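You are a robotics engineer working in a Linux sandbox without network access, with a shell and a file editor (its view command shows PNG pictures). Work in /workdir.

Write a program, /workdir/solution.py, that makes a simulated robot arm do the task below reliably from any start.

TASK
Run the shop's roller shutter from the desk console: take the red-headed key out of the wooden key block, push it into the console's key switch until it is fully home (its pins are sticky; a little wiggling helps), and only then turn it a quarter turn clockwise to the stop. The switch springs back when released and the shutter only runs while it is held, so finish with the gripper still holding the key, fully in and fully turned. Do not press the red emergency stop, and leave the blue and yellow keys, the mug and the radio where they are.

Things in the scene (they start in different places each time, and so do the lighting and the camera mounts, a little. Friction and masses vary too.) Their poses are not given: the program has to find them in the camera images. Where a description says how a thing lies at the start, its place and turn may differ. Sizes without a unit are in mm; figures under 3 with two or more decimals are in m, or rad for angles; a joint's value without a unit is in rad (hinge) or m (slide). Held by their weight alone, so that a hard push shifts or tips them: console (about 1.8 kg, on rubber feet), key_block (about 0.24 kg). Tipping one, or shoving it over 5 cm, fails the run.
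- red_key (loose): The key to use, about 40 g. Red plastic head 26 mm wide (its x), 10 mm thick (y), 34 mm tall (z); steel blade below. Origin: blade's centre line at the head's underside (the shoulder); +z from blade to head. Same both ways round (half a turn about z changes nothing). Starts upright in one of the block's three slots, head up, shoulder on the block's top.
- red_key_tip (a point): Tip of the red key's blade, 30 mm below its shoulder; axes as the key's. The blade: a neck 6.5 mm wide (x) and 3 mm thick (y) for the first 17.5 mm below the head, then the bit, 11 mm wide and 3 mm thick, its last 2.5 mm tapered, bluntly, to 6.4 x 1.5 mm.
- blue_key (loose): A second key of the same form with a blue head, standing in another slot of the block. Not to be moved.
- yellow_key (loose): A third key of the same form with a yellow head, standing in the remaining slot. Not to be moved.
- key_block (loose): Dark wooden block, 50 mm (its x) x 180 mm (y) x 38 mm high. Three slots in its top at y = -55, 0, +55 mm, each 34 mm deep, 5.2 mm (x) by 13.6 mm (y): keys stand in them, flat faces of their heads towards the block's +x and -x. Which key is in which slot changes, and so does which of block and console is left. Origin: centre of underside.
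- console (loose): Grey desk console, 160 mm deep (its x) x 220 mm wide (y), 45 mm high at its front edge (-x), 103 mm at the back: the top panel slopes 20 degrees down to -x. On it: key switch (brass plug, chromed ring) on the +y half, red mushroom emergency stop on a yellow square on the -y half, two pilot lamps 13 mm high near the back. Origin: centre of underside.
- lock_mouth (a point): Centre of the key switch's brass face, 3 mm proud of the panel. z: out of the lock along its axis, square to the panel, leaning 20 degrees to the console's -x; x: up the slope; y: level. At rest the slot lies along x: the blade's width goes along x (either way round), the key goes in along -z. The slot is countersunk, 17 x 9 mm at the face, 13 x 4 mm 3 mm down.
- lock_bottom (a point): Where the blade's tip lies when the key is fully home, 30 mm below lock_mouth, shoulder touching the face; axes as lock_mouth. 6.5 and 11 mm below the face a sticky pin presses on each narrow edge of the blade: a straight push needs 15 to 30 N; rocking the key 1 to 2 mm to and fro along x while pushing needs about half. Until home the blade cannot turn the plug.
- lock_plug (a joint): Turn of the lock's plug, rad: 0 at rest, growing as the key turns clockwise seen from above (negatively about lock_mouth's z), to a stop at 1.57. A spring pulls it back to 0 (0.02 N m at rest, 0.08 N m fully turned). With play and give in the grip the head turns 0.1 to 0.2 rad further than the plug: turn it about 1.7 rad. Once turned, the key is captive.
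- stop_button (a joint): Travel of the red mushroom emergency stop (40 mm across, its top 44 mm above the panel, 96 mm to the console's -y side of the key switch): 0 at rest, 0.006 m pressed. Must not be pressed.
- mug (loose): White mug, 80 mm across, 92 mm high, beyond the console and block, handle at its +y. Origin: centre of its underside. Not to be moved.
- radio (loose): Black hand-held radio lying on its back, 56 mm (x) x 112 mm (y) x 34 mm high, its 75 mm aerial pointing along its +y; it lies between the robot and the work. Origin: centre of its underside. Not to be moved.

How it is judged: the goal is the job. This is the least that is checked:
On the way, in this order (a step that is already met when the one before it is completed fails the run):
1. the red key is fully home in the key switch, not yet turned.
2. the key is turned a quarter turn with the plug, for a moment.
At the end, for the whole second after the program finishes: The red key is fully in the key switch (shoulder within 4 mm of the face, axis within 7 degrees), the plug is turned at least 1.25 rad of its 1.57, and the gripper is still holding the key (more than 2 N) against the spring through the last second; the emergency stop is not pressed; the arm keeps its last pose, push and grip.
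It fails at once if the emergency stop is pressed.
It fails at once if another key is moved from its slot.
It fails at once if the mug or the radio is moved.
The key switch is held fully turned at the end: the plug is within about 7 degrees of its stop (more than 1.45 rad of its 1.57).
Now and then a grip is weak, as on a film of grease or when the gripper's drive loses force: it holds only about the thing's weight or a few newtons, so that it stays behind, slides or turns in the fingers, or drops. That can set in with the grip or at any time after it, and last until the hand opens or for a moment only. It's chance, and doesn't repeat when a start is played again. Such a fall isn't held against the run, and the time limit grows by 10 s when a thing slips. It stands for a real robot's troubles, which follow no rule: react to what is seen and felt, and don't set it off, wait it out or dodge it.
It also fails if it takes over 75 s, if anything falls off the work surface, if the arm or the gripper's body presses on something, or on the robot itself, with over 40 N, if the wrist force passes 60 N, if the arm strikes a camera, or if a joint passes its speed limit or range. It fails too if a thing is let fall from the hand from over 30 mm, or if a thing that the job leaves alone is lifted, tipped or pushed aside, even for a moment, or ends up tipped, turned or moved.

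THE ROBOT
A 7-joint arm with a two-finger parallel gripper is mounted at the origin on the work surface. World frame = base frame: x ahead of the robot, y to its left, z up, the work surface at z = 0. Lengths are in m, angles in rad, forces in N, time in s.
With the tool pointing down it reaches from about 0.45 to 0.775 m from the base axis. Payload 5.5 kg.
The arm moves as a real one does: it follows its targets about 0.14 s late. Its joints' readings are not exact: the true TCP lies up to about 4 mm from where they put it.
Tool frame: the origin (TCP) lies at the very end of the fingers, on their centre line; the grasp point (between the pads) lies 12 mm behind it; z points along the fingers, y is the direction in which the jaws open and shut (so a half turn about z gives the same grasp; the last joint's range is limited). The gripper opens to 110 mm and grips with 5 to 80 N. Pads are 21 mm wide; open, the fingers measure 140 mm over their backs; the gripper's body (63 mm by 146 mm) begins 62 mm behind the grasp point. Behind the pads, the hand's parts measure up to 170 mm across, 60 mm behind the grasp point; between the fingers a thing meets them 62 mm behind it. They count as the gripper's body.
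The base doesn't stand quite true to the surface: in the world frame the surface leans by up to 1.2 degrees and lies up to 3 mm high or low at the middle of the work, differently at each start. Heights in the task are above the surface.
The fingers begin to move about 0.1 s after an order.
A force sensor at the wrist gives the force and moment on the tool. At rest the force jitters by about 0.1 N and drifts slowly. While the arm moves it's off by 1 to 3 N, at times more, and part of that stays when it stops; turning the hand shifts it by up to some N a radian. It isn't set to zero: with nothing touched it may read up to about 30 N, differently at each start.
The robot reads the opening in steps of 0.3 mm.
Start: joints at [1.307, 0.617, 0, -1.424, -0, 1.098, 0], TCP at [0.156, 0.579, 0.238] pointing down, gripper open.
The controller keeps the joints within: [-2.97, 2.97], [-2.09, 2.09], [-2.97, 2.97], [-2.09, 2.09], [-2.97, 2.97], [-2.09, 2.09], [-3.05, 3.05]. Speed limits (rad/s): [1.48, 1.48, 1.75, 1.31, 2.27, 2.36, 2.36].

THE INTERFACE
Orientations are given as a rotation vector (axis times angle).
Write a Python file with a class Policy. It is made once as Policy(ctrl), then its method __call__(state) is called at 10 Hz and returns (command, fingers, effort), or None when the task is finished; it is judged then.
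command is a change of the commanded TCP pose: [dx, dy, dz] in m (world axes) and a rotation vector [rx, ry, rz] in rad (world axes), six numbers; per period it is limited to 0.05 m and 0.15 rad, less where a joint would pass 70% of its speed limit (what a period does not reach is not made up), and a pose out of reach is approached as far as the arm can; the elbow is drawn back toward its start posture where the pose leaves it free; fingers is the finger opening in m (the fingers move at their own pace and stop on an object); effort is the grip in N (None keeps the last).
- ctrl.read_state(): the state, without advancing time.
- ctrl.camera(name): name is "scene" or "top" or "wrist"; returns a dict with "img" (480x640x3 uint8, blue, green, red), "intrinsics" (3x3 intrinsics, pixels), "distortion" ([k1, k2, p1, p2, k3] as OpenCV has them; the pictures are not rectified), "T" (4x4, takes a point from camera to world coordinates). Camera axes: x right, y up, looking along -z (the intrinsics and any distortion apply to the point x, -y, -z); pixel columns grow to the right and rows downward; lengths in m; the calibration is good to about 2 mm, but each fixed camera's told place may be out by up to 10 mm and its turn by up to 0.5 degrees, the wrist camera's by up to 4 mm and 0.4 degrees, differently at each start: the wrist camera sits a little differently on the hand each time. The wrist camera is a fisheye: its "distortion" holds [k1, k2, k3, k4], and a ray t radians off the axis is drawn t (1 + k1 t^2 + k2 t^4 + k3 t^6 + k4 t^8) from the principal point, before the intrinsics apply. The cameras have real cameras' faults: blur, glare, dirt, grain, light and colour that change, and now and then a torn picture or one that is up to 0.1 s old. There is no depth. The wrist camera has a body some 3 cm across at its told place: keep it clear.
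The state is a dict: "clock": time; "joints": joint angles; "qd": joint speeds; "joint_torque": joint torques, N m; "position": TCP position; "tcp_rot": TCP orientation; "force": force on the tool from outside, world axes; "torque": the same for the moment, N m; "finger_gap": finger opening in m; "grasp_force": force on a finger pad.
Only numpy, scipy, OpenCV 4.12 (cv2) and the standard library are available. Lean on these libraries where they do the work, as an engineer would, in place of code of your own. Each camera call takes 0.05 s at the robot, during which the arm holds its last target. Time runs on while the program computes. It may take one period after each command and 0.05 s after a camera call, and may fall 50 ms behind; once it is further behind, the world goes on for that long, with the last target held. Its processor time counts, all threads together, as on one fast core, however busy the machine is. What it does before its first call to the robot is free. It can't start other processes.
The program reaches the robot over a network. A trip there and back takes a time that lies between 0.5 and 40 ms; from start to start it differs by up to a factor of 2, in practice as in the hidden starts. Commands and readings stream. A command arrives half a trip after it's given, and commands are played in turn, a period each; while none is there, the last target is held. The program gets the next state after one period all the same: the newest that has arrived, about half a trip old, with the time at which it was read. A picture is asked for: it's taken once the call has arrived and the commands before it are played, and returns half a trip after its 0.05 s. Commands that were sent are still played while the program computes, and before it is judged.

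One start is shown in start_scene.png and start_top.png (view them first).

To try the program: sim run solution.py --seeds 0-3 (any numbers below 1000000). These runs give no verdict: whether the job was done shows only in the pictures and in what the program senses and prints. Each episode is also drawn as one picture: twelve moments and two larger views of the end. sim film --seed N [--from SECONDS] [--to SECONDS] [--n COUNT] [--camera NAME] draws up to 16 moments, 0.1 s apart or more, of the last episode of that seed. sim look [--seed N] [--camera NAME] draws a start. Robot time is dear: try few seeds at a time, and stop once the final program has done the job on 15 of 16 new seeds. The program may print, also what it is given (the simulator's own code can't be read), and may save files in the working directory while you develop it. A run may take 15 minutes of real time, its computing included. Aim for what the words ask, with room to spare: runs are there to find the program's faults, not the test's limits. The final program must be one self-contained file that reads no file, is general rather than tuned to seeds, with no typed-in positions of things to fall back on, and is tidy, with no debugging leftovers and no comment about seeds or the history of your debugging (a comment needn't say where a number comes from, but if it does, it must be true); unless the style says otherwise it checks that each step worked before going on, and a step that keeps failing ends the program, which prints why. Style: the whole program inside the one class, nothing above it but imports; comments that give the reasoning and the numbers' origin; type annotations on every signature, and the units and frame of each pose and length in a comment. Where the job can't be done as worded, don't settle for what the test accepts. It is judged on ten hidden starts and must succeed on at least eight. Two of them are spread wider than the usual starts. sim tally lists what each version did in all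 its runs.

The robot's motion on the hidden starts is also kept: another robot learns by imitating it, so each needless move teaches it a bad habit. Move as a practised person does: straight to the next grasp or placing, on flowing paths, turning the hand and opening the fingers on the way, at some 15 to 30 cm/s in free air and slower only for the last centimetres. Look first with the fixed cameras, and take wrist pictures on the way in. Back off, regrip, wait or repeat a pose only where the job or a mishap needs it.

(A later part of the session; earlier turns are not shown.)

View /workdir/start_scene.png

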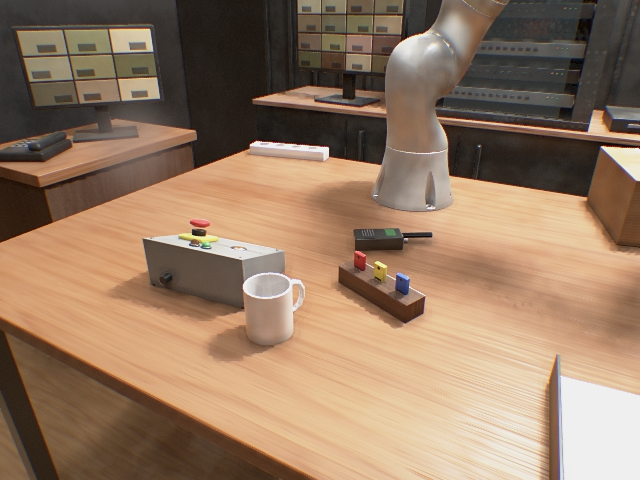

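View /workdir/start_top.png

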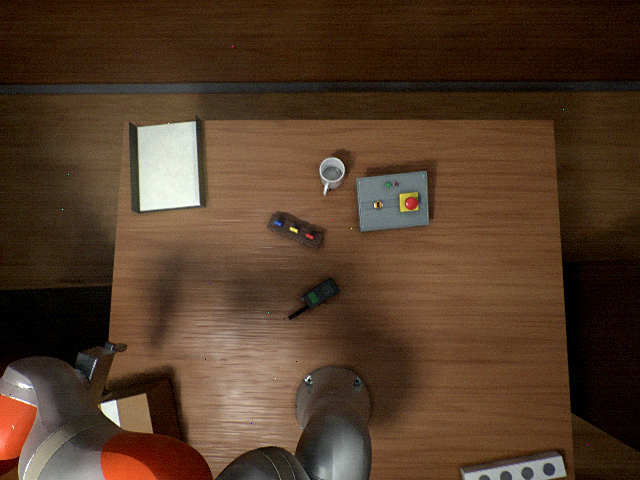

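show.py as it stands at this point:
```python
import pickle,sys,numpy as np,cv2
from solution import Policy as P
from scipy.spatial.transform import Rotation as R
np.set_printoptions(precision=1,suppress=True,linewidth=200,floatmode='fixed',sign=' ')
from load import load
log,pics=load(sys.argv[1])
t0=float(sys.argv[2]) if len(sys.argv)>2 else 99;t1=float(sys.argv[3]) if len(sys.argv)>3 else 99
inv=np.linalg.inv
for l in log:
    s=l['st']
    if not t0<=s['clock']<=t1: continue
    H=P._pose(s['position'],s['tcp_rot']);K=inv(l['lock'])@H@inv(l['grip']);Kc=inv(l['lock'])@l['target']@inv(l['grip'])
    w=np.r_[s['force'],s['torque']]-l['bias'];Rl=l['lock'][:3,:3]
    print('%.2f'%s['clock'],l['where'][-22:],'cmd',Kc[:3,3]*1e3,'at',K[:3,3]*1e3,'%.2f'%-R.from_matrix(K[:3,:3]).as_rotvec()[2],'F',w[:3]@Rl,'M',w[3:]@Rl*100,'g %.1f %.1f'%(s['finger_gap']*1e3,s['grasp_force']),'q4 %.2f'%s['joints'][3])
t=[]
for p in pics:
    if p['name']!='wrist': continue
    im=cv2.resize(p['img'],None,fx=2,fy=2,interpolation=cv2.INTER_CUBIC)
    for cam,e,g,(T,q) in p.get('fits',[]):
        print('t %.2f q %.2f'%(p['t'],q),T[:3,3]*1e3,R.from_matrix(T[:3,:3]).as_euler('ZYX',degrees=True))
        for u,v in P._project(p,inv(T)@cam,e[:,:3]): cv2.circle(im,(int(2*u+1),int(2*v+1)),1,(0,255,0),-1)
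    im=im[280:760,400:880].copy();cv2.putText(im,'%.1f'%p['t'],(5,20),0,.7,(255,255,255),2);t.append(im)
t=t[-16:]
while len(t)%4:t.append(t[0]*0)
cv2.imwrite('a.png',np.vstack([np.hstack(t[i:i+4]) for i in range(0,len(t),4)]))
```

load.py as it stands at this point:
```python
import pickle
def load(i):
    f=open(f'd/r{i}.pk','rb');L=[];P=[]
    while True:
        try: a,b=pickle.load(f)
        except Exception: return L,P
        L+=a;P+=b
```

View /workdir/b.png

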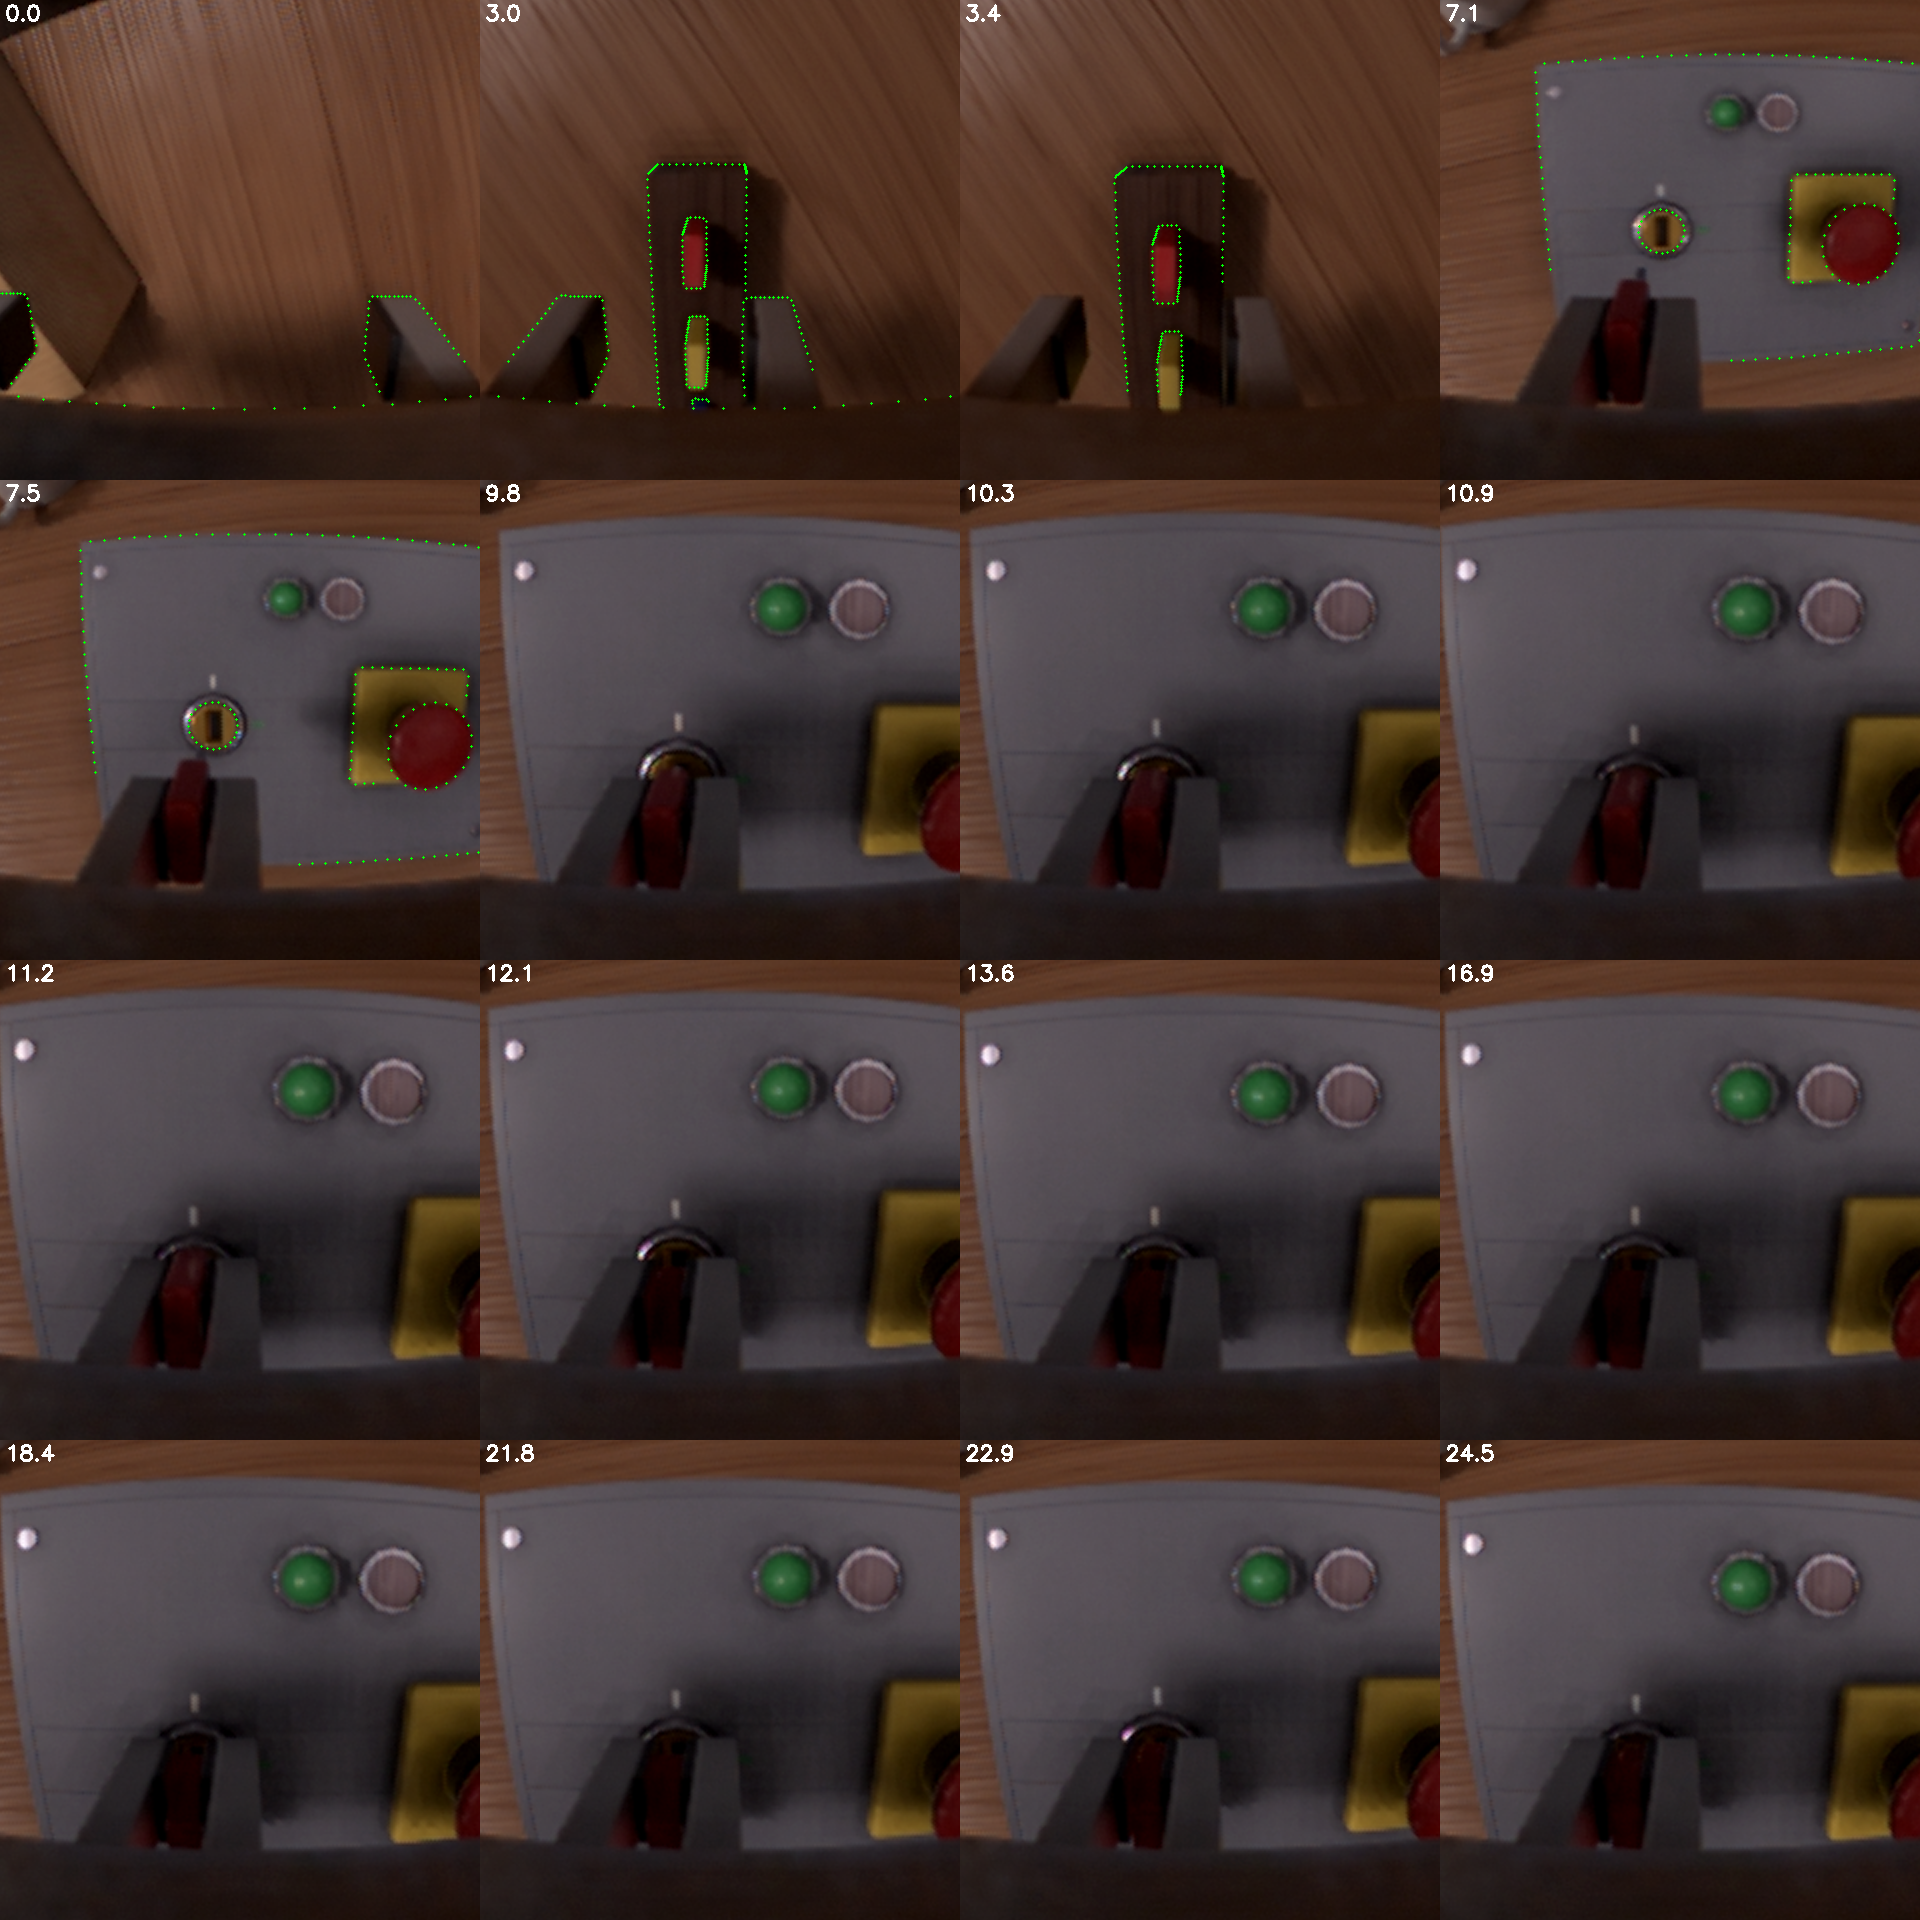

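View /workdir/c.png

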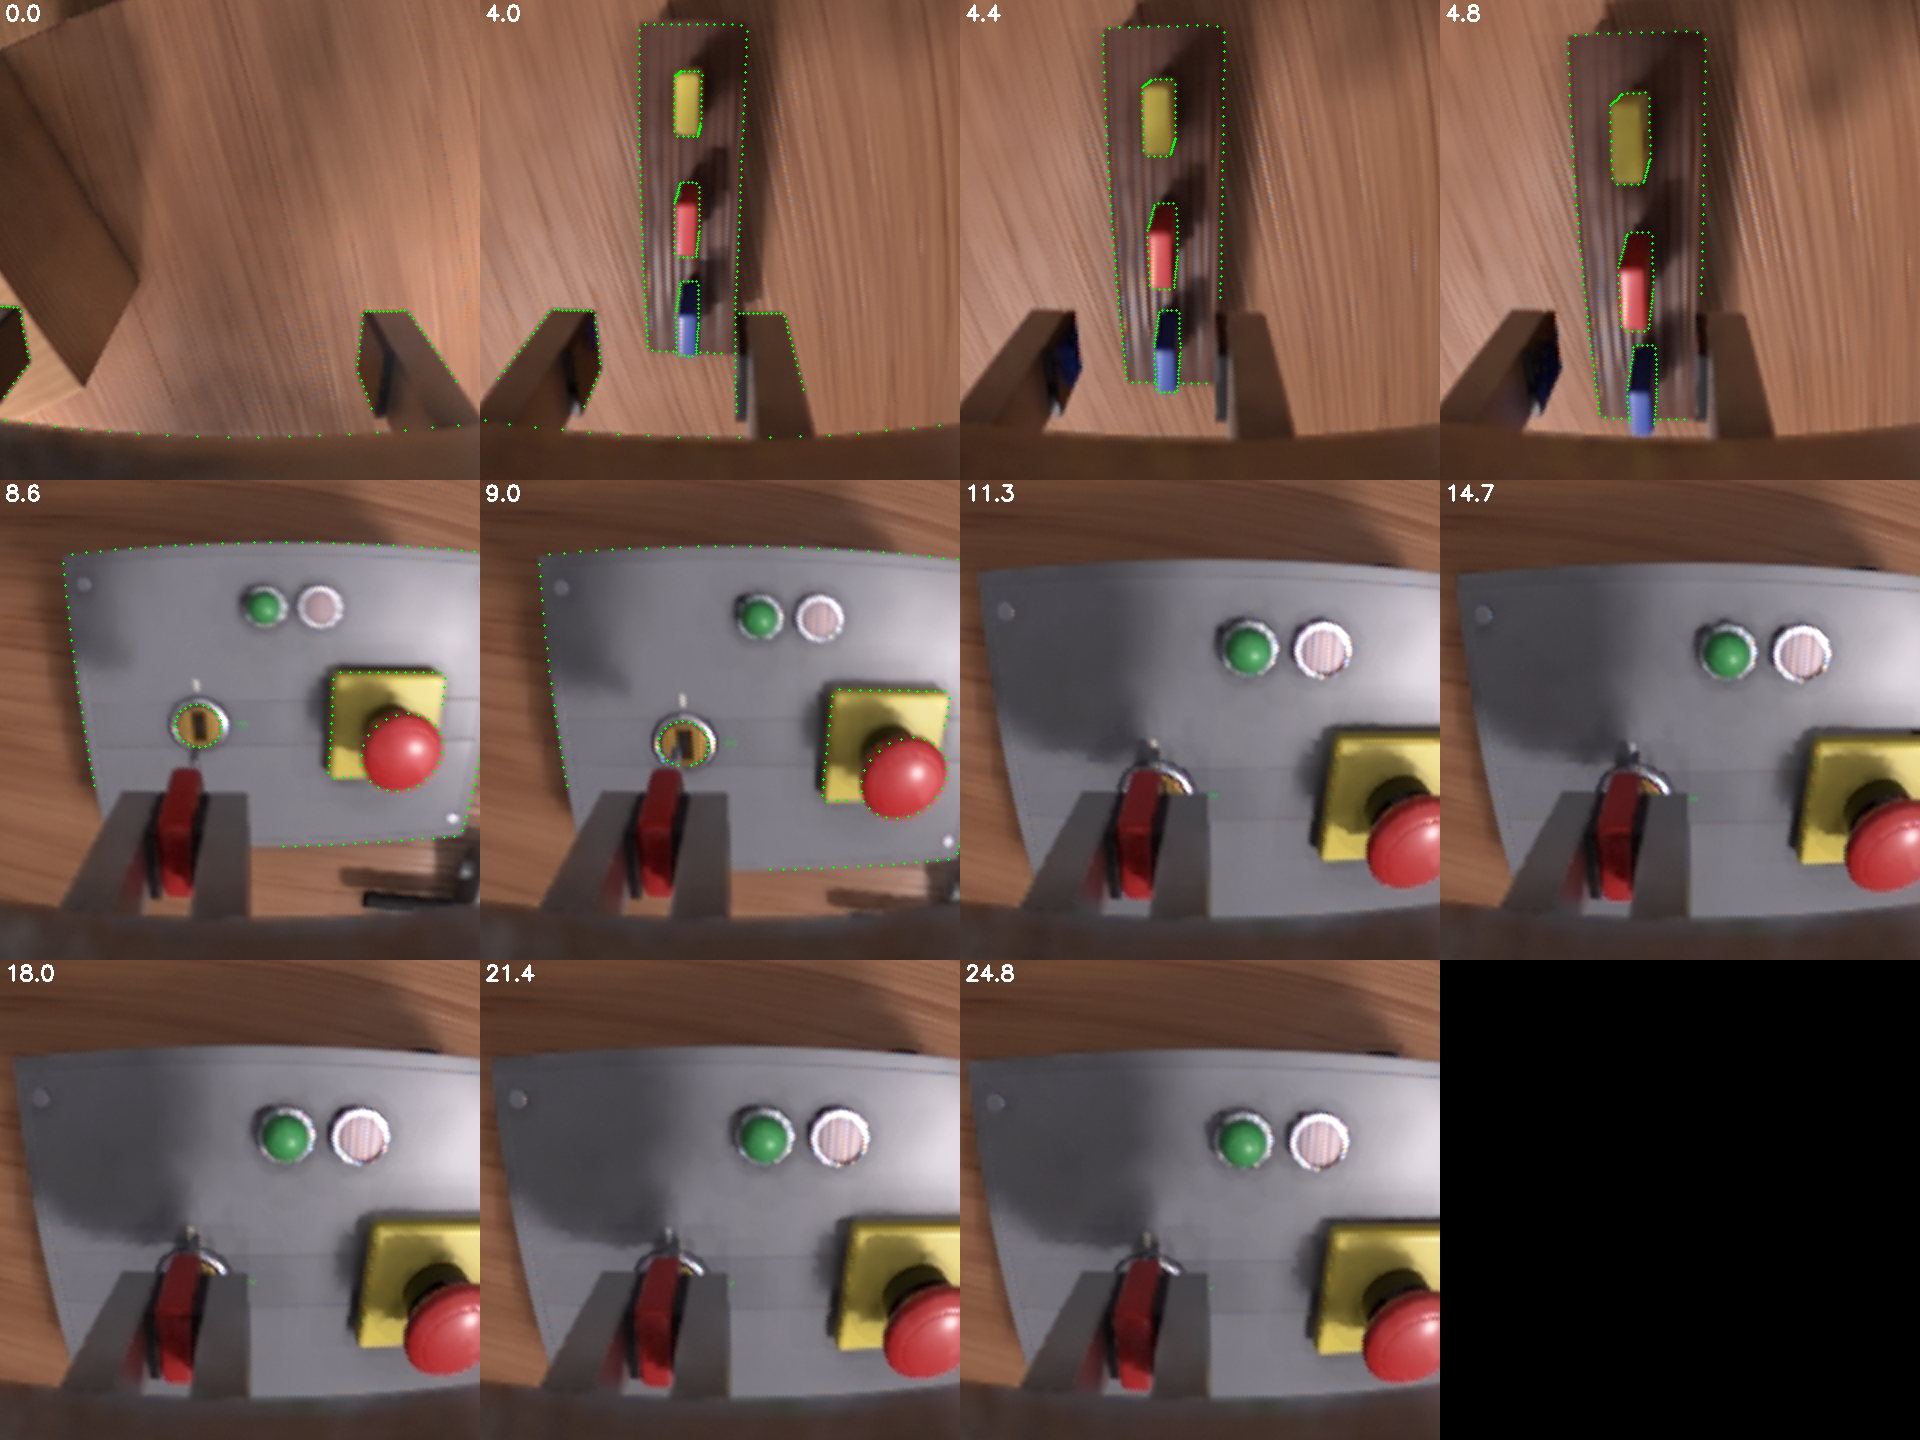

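```bash
cd /workdir; for i in 40461 43163 41286; do python3 show.py $i 0 30 | grep -E "_push" | cut -c1-6,20-160|awk 'NR>5'; done; python3 - <<'E'
from load import load
import numpy as np
for i in (40461,43163,41286,40598,37201,41026,39663,40562):
    log,p=load(i);o=[];last=None
    for l in log:
        g=round(l['st']['grasp_force'],0)
        if g!=last:o.append((round(l['st']['clock'],1),round(l['st']['grasp_force'],1)));last=g
    print(i,o[:14])
E
sim tally
```

```text
8.13 _cmd [-0.0 -0.1 24.7] at [ 0.0 -0.0 28.8] -0.00 F [-0.4 -0.7  1.0] M [-0.2 -0.3 -0.3] g 9.9 17.0 q4 -2.00
8.23 _cmd [-0.0 -0.1 23.2] at [-0.0 -0.1 27.3] 0.00 F [-0.3 -0.2  1.0] M [-0.4 -0.3 -0.8] g 9.9 17.0 q4 -1.99
8.33 _cmd [-0.0 -0.1 21.6] at [ 0.0 -0.0 25.8] -0.00 F [ 0.0 -0.5  0.8] M [-0.3 -1.1  0.4] g 9.9 17.0 q4 -1.99
8.43 _cmd [-0.0 -0.1 20.2] at [-0.0 -0.1 24.3] 0.00 F [-0.2 -0.7  1.9] M [-0.1  4.9 -0.1] g 9.9 17.0 q4 -1.99
8.53 _cmd [-0.1 -0.1 18.8] at [-0.2  0.0 22.7] -0.00 F [-2.9  0.1  3.6] M [ 15.5  63.7   0.1] g 9.9 17.0 q4 -1.99
8.63 _cmd [-0.1 -0.1 17.2] at [-0.3  0.0 21.2] -0.00 F [-2.6 -0.1  0.2] M [ 0.8 54.8 -0.2] g 9.9 17.0 q4 -1.99
8.73 _cmd [-0.2 -0.1 15.7] at [-0.4 -0.0 19.7] 0.00 F [-2.9 -0.3  1.3] M [-1.6 62.5 -0.9] g 9.9 17.0 q4 -1.99
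8.83 _cmd [-0.2 -0.1 14.3] at [-0.3 -0.1 18.3] 0.00 F [-2.2  0.0  2.6] M [ 3.6 42.1 -0.9] g 9.9 17.0 q4 -1.99
8.93 _cmd [-0.2 -0.1 12.8] at [-0.2 -0.0 16.8] 0.00 F [-0.6 -0.3  1.3] M [  5.9  14.1   0.1] g 9.9 17.0 q4 -1.99
9.03 _cmd [-0.2 -0.1 11.3] at [-0.2 -0.1 15.3] -0.00 F [ 0.1  0.2  1.8] M [ 4.0  0.1 -1.0] g 9.9 17.0 q4 -1.98
9.13 _cmd [-0.2 -0.1  9.8] at [-0.2 -0.2 13.8] 0.00 F [-0.1 -0.1  1.5] M [ 5.0 -2.7 -0.2] g 9.9 17.0 q4 -1.98
9.23 _cmd [-0.2 -0.1  8.3] at [-0.2 -0.1 12.4] -0.00 F [-0.0 -0.0  1.8] M [ 4.8 -5.2 -0.4] g 9.9 17.0 q4 -1.98
9.33 _cmd [-0.2 -0.1  6.8] at [-0.1 -0.0 10.9] -0.00 F [ 0.7 -0.6  1.2] M [  1.8 -23.9   0.2] g 9.9 17.0 q4 -1.98
9.53 _cmd [-0.2 -0.1  5.3] at [-0.1 -0.2  8.6] 0.00 F [ 1.3 -1.4  1.5] M [-20.2 -32.2  -0.7] g 9.9 17.0 q4 -1.98
9.62 _cmd [-0.2 -0.2  3.8] at [-0.0 -0.3  7.7] 0.00 F [ 1.2 -1.2  1.7] M [-20.8 -30.2  -0.5] g 9.9 17.0 q4 -1.98
9.72 _cmd [-0.2 -0.2  2.3] at [-0.0 -0.2  6.4] 0.00 F [ 0.5 -1.5  1.0] M [-23.0 -15.2  -0.2] g 9.9 17.0 q4 -1.98
9.82 _cmd [-0.2 -0.2  1.5] at [-0.2 -0.3  4.8] 0.00 F [-0.2 -1.5  1.0] M [-24.1   0.3  -0.2] g 9.9 17.0 q4 -1.97
9.93 _cmd [-0.2 -0.3  1.0] at [-0.2 -0.3  3.1] 0.00 F [ 0.2 -1.4  1.1] M [-20.9   0.1   0.0] g 9.9 17.0 q4 -1.97
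10.12  cmd [-0.2 -0.3  0.7] at [-0.1 -0.3  1.4] -0.00 F [-0.3 -1.0  0.9] M [-17.0  -0.2  -0.6] g 9.9 17.0 q4 -1.97
10.22  cmd [-0.2 -0.3  0.4] at [-0.1 -0.3  1.2] 0.00 F [-0.1 -1.1  1.1] M [-16.0  -0.4  -0.0] g 9.9 17.0 q4 -1.97
10.32  cmd [-0.2 -0.3  0.1] at [-0.1 -0.3  0.9] -0.00 F [-0.2 -1.1  0.9] M [-12.6  -1.0   0.6] g 9.9 17.0 q4 -1.97
10.42  cmd [-0.2 -0.3 -0.2] at [-0.2 -0.4  0.6] -0.00 F [-0.4 -0.9  0.9] M [-9.2  0.2 -0.1] g 9.9 17.0 q4 -1.97
10.52  cmd [-0.2 -0.3 -0.4] at [-0.2 -0.3  0.3] -0.00 F [-0.3 -0.7  1.0] M [-6.8 -0.2  0.0] g 9.9 17.0 q4 -1.97
10.62  cmd [-0.2 -0.4 -0.7] at [-0.2 -0.4  0.0] 0.00 F [-0.4 -0.8  0.8] M [-6.1  0.3 -0.4] g 9.9 17.0 q4 -1.97
10.72  cmd [-0.2 -0.4 -1.0] at [-0.1 -0.3 -0.2] -0.00 F [-0.2 -0.7  0.5] M [-4.1 -0.1 -0.3] g 9.9 17.0 q4 -1.97
10.82  cmd [-0.2 -0.4 -1.3] at [-0.2 -0.4 -0.5] -0.00 F [-0.3 -0.3  4.1] M [ 1.3  3.0 -0.1] g 9.9 17.0 q4 -1.97
10.78  cmd [-0.0 -0.0 24.7] at [ 0.0 -0.1 28.7] 0.00 F [ 0.0 -0.4  0.7] M [ 0.1  0.2  0.4] g 9.9 17.0 q4 -1.61
10.88  cmd [-0.0 -0.0 23.1] at [-0.0 -0.0 27.1] 0.00 F [-0.1 -0.0  1.0] M [ 0.1 -0.3  0.0] g 9.9 17.0 q4 -1.61
10.97  cmd [ 0.0 -0.0 21.6] at [-0.0 -0.1 25.6] 0.00 F [ 0.4  0.4  1.1] M [ 1.1 -0.1  0.1] g 9.9 17.0 q4 -1.61
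11.07  cmd [ 0.0 -0.0 20.1] at [ 0.0 -0.1 24.1] 0.00 F [ 0.1  0.4  1.3] M [ 0.6  0.2  0.4] g 9.9 17.0 q4 -1.60
11.18  cmd [ 0.0 -0.0 18.6] at [ 0.0 -0.1 22.5] 0.00 F [ 0.2 -0.1  1.2] M [ 0.4 -0.2  0.4] g 9.9 17.0 q4 -1.60
11.28  cmd [-0.0 -0.0 17.2] at [-0.1 -0.0 21.0] -0.00 F [-2.4 -0.6  3.9] M [-14.2  58.8  -0.4] g 9.9 17.0 q4 -1.60
11.38  cmd [-0.1 -0.0 15.7] at [-0.2 -0.1 19.4] -0.00 F [-3.0 -0.2  0.9] M [-6.6 56.4  0.4] g 9.9 17.0 q4 -1.60
11.47  cmd [-0.1 -0.0 14.2] at [-0.2 -0.1 18.0] 0.00 F [-2.3  0.3  1.4] M [-1.2 61.4  0.4] g 9.9 17.0 q4 -1.60
11.57  cmd [-0.2 -0.0 12.8] at [-0.3 -0.0 16.6] -0.00 F [-1.6 -0.4  2.4] M [-6.9 35.0  1.0] g 9.9 17.0 q4 -1.60
11.68  cmd [-0.2 -0.0 11.3] at [-0.1  0.0 15.1] -0.00 F [ 0.4 -0.3  1.7] M [-7.0  0.2  0.5] g 9.9 17.0 q4 -1.60
11.78  cmd [-0.2 -0.0  9.8] at [-0.1 -0.1 13.7] 0.00 F [ 0.3 -0.1  2.0] M [-2.8 -1.0 -0.4] g 9.9 17.0 q4 -1.60
11.88  cmd [-0.2 -0.0  8.4] at [-0.1 -0.0 12.2] 0.00 F [-0.1 -0.5  2.7] M [-2.0 -0.2  0.6] g 9.9 17.0 q4 -1.60
11.97  cmd [-0.2 -0.0  7.2] at [-0.1 -0.1 11.0] 0.00 F [ 0.6  0.0  2.1] M [-1.7  1.0  0.5] g 9.9 17.0 q4 -1.60
12.17  cmd [-0.1 -0.0  5.7] at [-0.0 -0.1  8.8] 0.00 F [ 1.4 -0.1  1.5] M [ -3.2 -26.3  -0.1] g 9.9 17.0 q4 -1.59
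12.27  cmd [-0.1 -0.0  4.1] at [-0.0 -0.1  7.9] 0.00 F [ 1.5  0.4  1.2] M [  0.2 -31.4   0.1] g 9.9 17.0 q4 -1.59
12.37  cmd [-0.1 -0.0  2.7] at [-0.0 -0.0  6.6] 0.00 F [ 1.6  0.1  1.6] M [  8.3 -22.6   0.2] g 9.9 17.0 q4 -1.59
12.47  cmd [-0.0 -0.0  1.6] at [-0.0 -0.0  5.1] 0.00 F [ 0.8  0.3  1.3] M [  8.7 -16.6   0.7] g 9.9 17.0 q4 -1.59
12.57  cmd [-0.0 -0.0  1.0] at [-0.1  0.0  3.3] 0.00 F [ 0.0  0.5  1.0] M [ 12.2   0.3   0.8] g 9.9 17.0 q4 -1.59
12.75  cmd [-0.0 -0.0  0.7] at [-0.0 -0.0  1.5] 0.00 F [-0.1  0.1  1.3] M [ 4.6 -0.5 -0.0] g 9.9 17.0 q4 -1.59
12.85  cmd [-0.0 -0.0  0.5] at [-0.1 -0.0  1.2] -0.00 F [ 0.1  0.0  1.2] M [ 1.6  0.1  0.6] g 9.9 17.0 q4 -1.59
12.95  cmd [-0.0 -0.0  0.2] at [-0.1 -0.0  0.9] 0.00 F [ 0.1 -0.1  1.1] M [ 0.6 -0.3  0.0] g 9.9 17.0 q4 -1.59
13.05  cmd [-0.0 -0.0 -0.1] at [-0.0 -0.0  0.6] 0.00 F [ 0.1  0.0  1.3] M [ 1.2 -0.3  0.1] g 9.9 17.0 q4 -1.59
13.15  cmd [-0.0 -0.0 -0.4] at [-0.0 -0.0  0.3] 0.00 F [ 0.1 -0.0  1.0] M [ 1.3  0.3  0.7] g 9.9 17.0 q4 -1.59
13.25  cmd [-0.0 -0.0 -0.7] at [ 0.0 -0.0  0.1] 0.00 F [ 0.1  0.2  1.2] M [ 0.7 -0.1  0.6] g 9.9 17.0 q4 -1.59
13.35  cmd [-0.0 -0.0 -1.0] at [-0.0 -0.0 -0.3] 0.00 F [-0.0  0.1  1.3] M [ 1.7  0.0 -0.2] g 9.9 17.0 q4 -1.59
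13.45  cmd [-0.0 -0.0 -1.3] at [-0.1 -0.1 -0.5] 0.00 F [ 0.3  0.1  1.2] M [ 0.7  0.3  0.4] g 9.9 17.0 q4 -1.59
13.55  cmd [-0.0 -0.0 -1.5] at [-0.1 -0.0 -0.8] 0.00 F [ 0.2  0.0  1.1] M [ 0.4  0.2 -0.0] g 9.9 17.0 q4 -1.59
13.65  cmd [-0.0 -0.0 -1.8] at [-0.0 -0.0 -1.1] 0.00 F [ 0.0  0.1  1.0] M [ 0.4 -0.3 -0.5] g 9.9 17.0 q4 -1.59
13.75  cmd [-0.0 -0.0 -2.1] at [-0.0 -0.0 -1.4] 0.00 F [ 0.1 -0.1  1.0] M [ 1.1 -0.4  1.0] g 9.9 17.0 q4 -1.59
13.85  cmd [-0.0 -0.0 -2.4] at [-0.1 -0.1 -1.7] 0.00 F [ 0.2  0.1  1.0] M [ 1.2 -0.9  0.6] g 9.9 17.0 q4 -1.59
13.95  cmd [-0.0  0.0 -2.7] at [-0.0  0.0 -1.9] 0.00 F [ 0.1  0.1  1.1] M [ 0.3  0.1  0.3] g 9.9 17.0 q4 -1.58
10.26  cmd [-0.0  0.0 24.5] at [-0.1  0.0 28.4] -0.00 F [ 0.3  0.2  0.2] M [-0.4  0.8  0.7] g 9.9 17.0 q4 -1.81
10.36  cmd [-0.0  0.0 22.9] at [-0.1  0.0 26.9] -0.00 F [-0.4  0.4  0.3] M [-1.0  0.1  0.4] g 9.9 17.0 q4 -1.81
10.46  cmd [-0.0  0.0 21.3] at [-0.1  0.1 25.3] -0.00 F [-0.1  0.4  0.1] M [-0.7  0.2  0.7] g 9.9 17.0 q4 -1.81
10.56  cmd [-0.0  0.1 19.8] at [-0.1  0.0 23.7] -0.00 F [-0.5  0.2  1.3] M [-2.7 16.3 -0.1] g 9.9 17.0 q4 -1.81
10.66  cmd [-0.1  0.0 18.2] at [-0.3  0.0 22.1] -0.00 F [-2.8 -0.3  0.9] M [-4.6 64.2  0.2] g 9.9 17.0 q4 -1.80
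10.76  cmd [-0.2  0.0 16.7] at [-0.3 -0.0 20.5] -0.00 F [-3.1 -0.3  0.9] M [-2.5 63.7  0.7] g 9.9 17.0 q4 -1.80
10.86  cmd [-0.2  0.0 15.3] at [-0.3  0.0 19.0] -0.00 F [-0.8 -0.4  3.4] M [-11.6  20.1   0.7] g 9.9 17.0 q4 -1.80
10.96  cmd [-0.2  0.0 13.8] at [-0.2  0.1 17.5] 0.00 F [-0.1  0.0  1.4] M [-5.0 -1.3  0.6] g 9.9 17.0 q4 -1.80
11.06  cmd [-0.2  0.0 12.3] at [-0.1  0.0 16.1] 0.00 F [-0.1  0.3  1.6] M [-2.5 -5.3  0.2] g 9.9 17.0 q4 -1.80
11.16  cmd [-0.2  0.0 10.8] at [-0.2  0.1 14.6] -0.00 F [ 0.7  0.3  1.4] M [-1.0 -6.3  0.1] g 9.9 17.0 q4 -1.80
11.26  cmd [-0.2  0.0  9.3] at [-0.2  0.1 13.1] 0.00 F [ 0.3  0.1  1.1] M [-1.3 -8.4 -0.1] g 9.9 17.0 q4 -1.80
11.36  cmd [-0.1  0.0  7.5] at [-0.1  0.1 11.4] -0.00 F [ 0.6  0.2  0.8] M [ -2.2 -16.5  -0.3] g 9.9 17.0 q4 -1.80
11.54  cmd [-0.1  0.1  6.0] at [-0.0  0.1  9.3] 0.00 F [ 1.7  0.3  0.8] M [ -2.2 -36.5   0.1] g 9.9 17.0 q4 -1.80
11.64  cmd [-0.1  0.1  4.4] at [-0.1  0.1  8.2] 0.00 F [ 1.6  0.1  0.6] M [ -0.8 -32.7  -0.4] g 9.9 17.0 q4 -1.79
11.74  cmd [-0.0  0.1  2.8] at [-0.0  0.1  6.8] 0.00 F [ 1.1  0.4  0.3] M [ -0.5 -20.9   0.3] g 9.9 17.0 q4 -1.79
11.84  cmd [-0.0  0.1  1.5] at [-0.1  0.1  5.2] 0.00 F [ 0.5  0.1  0.1] M [ 0.1  0.6  0.7] g 9.9 17.0 q4 -1.79
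11.94  cmd [-0.0  0.1  1.5] at [-0.1  0.1  4.2] 0.00 F [-0.2 -0.1  0.3] M [-0.1  1.6  0.4] g 9.9 17.0 q4 -1.79
12.12  cmd [-0.0  0.1  1.2] at [-0.1  0.0  2.2] 0.00 F [-0.1  0.2  0.4] M [-0.5  0.8  1.3] g 9.9 17.0 q4 -1.79
12.22  cmd [-0.0  0.1  0.9] at [-0.1  0.1  1.7] 0.00 F [-0.1  0.3  0.2] M [-1.0  1.7  0.5] g 9.9 17.0 q4 -1.79
12.32  cmd [-0.0  0.1  0.6] at [-0.1  0.1  1.4] 0.00 F [ 0.1  0.1  0.1] M [-0.7  0.7  0.2] g 9.9 17.0 q4 -1.79
12.43  cmd [-0.0  0.1  0.3] at [-0.1  0.1  1.1] 0.00 F [-0.1  0.2  0.3] M [-0.8  0.3  0.3] g 9.9 17.0 q4 -1.79
12.53  cmd [-0.0  0.1  0.0] at [-0.1  0.1  0.7] -0.00 F [ 0.0  0.3  0.2] M [-1.2  0.3 -0.4] g 9.9 17.0 q4 -1.79
12.62  cmd [-0.0  0.1 -0.3] at [-0.1  0.1  0.5] 0.00 F [ 0.3  0.0  0.2] M [-1.7  0.5 -0.3] g 9.9 17.0 q4 -1.79
40461 [(0.0, 0.0), (4.5, 17.0), (11.0, 30.0)]
43163 [(0.0, 0.0), (5.9, 17.0), (14.2, 30.0)]
41286 [(0.0, 0.0), (5.6, 17.0), (12.8, 30.0)]
40598 [(0.0, 0.0), (4.6, 17.0), (11.5, 0.0), (12.1, 17.0), (22.2, 0.0), (22.9, 17.0)]
37201 [(0.0, 0.0), (4.8, 17.0), (5.0, 14.1), (5.1, 13.3), (9.5, 17.0), (11.2, 0.0), (12.0, 17.0), (21.9, 0.0), (22.7, 17.0)]
41026 [(0.0, 0.0), (5.8, 17.0)]
39663 [(0.0, 0.0), (5.6, 15.0)]
40562 [(0.0, 0.0), (5.7, 15.0)]
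version 1, probe.py: 16 runs, on seeds 0-15; peak wrist force 0 N, highest fall 0 mm, largest shift of a thing to be left alone 0 mm
version 2, ex.py: 4 runs, on seeds 0-3; peak wrist force 1 N, highest fall 0 mm, largest shift of a thing to be left alone 0 mm
version 3, dev.py: 2 runs, on seeds 0-1; peak wrist force 62 N, highest fall 0 mm, largest shift of a thing to be left alone 0 mm
version 4, dev.py: 1 runs, on seeds 1; peak wrist force 62 N, highest fall 0 mm, largest shift of a thing to be left alone 0 mm
version 5, dev.py: 2 runs, on seeds 0,2; peak wrist force 32 N, highest fall 0 mm, largest shift of a thing to be left alone 0 mm
version 6, dev.py: 6 runs, on seeds 3-8; peak wrist force 34 N, highest fall 0 mm, largest shift of a thing to be left alone 0 mm
The program as it stands hasn't run.
```

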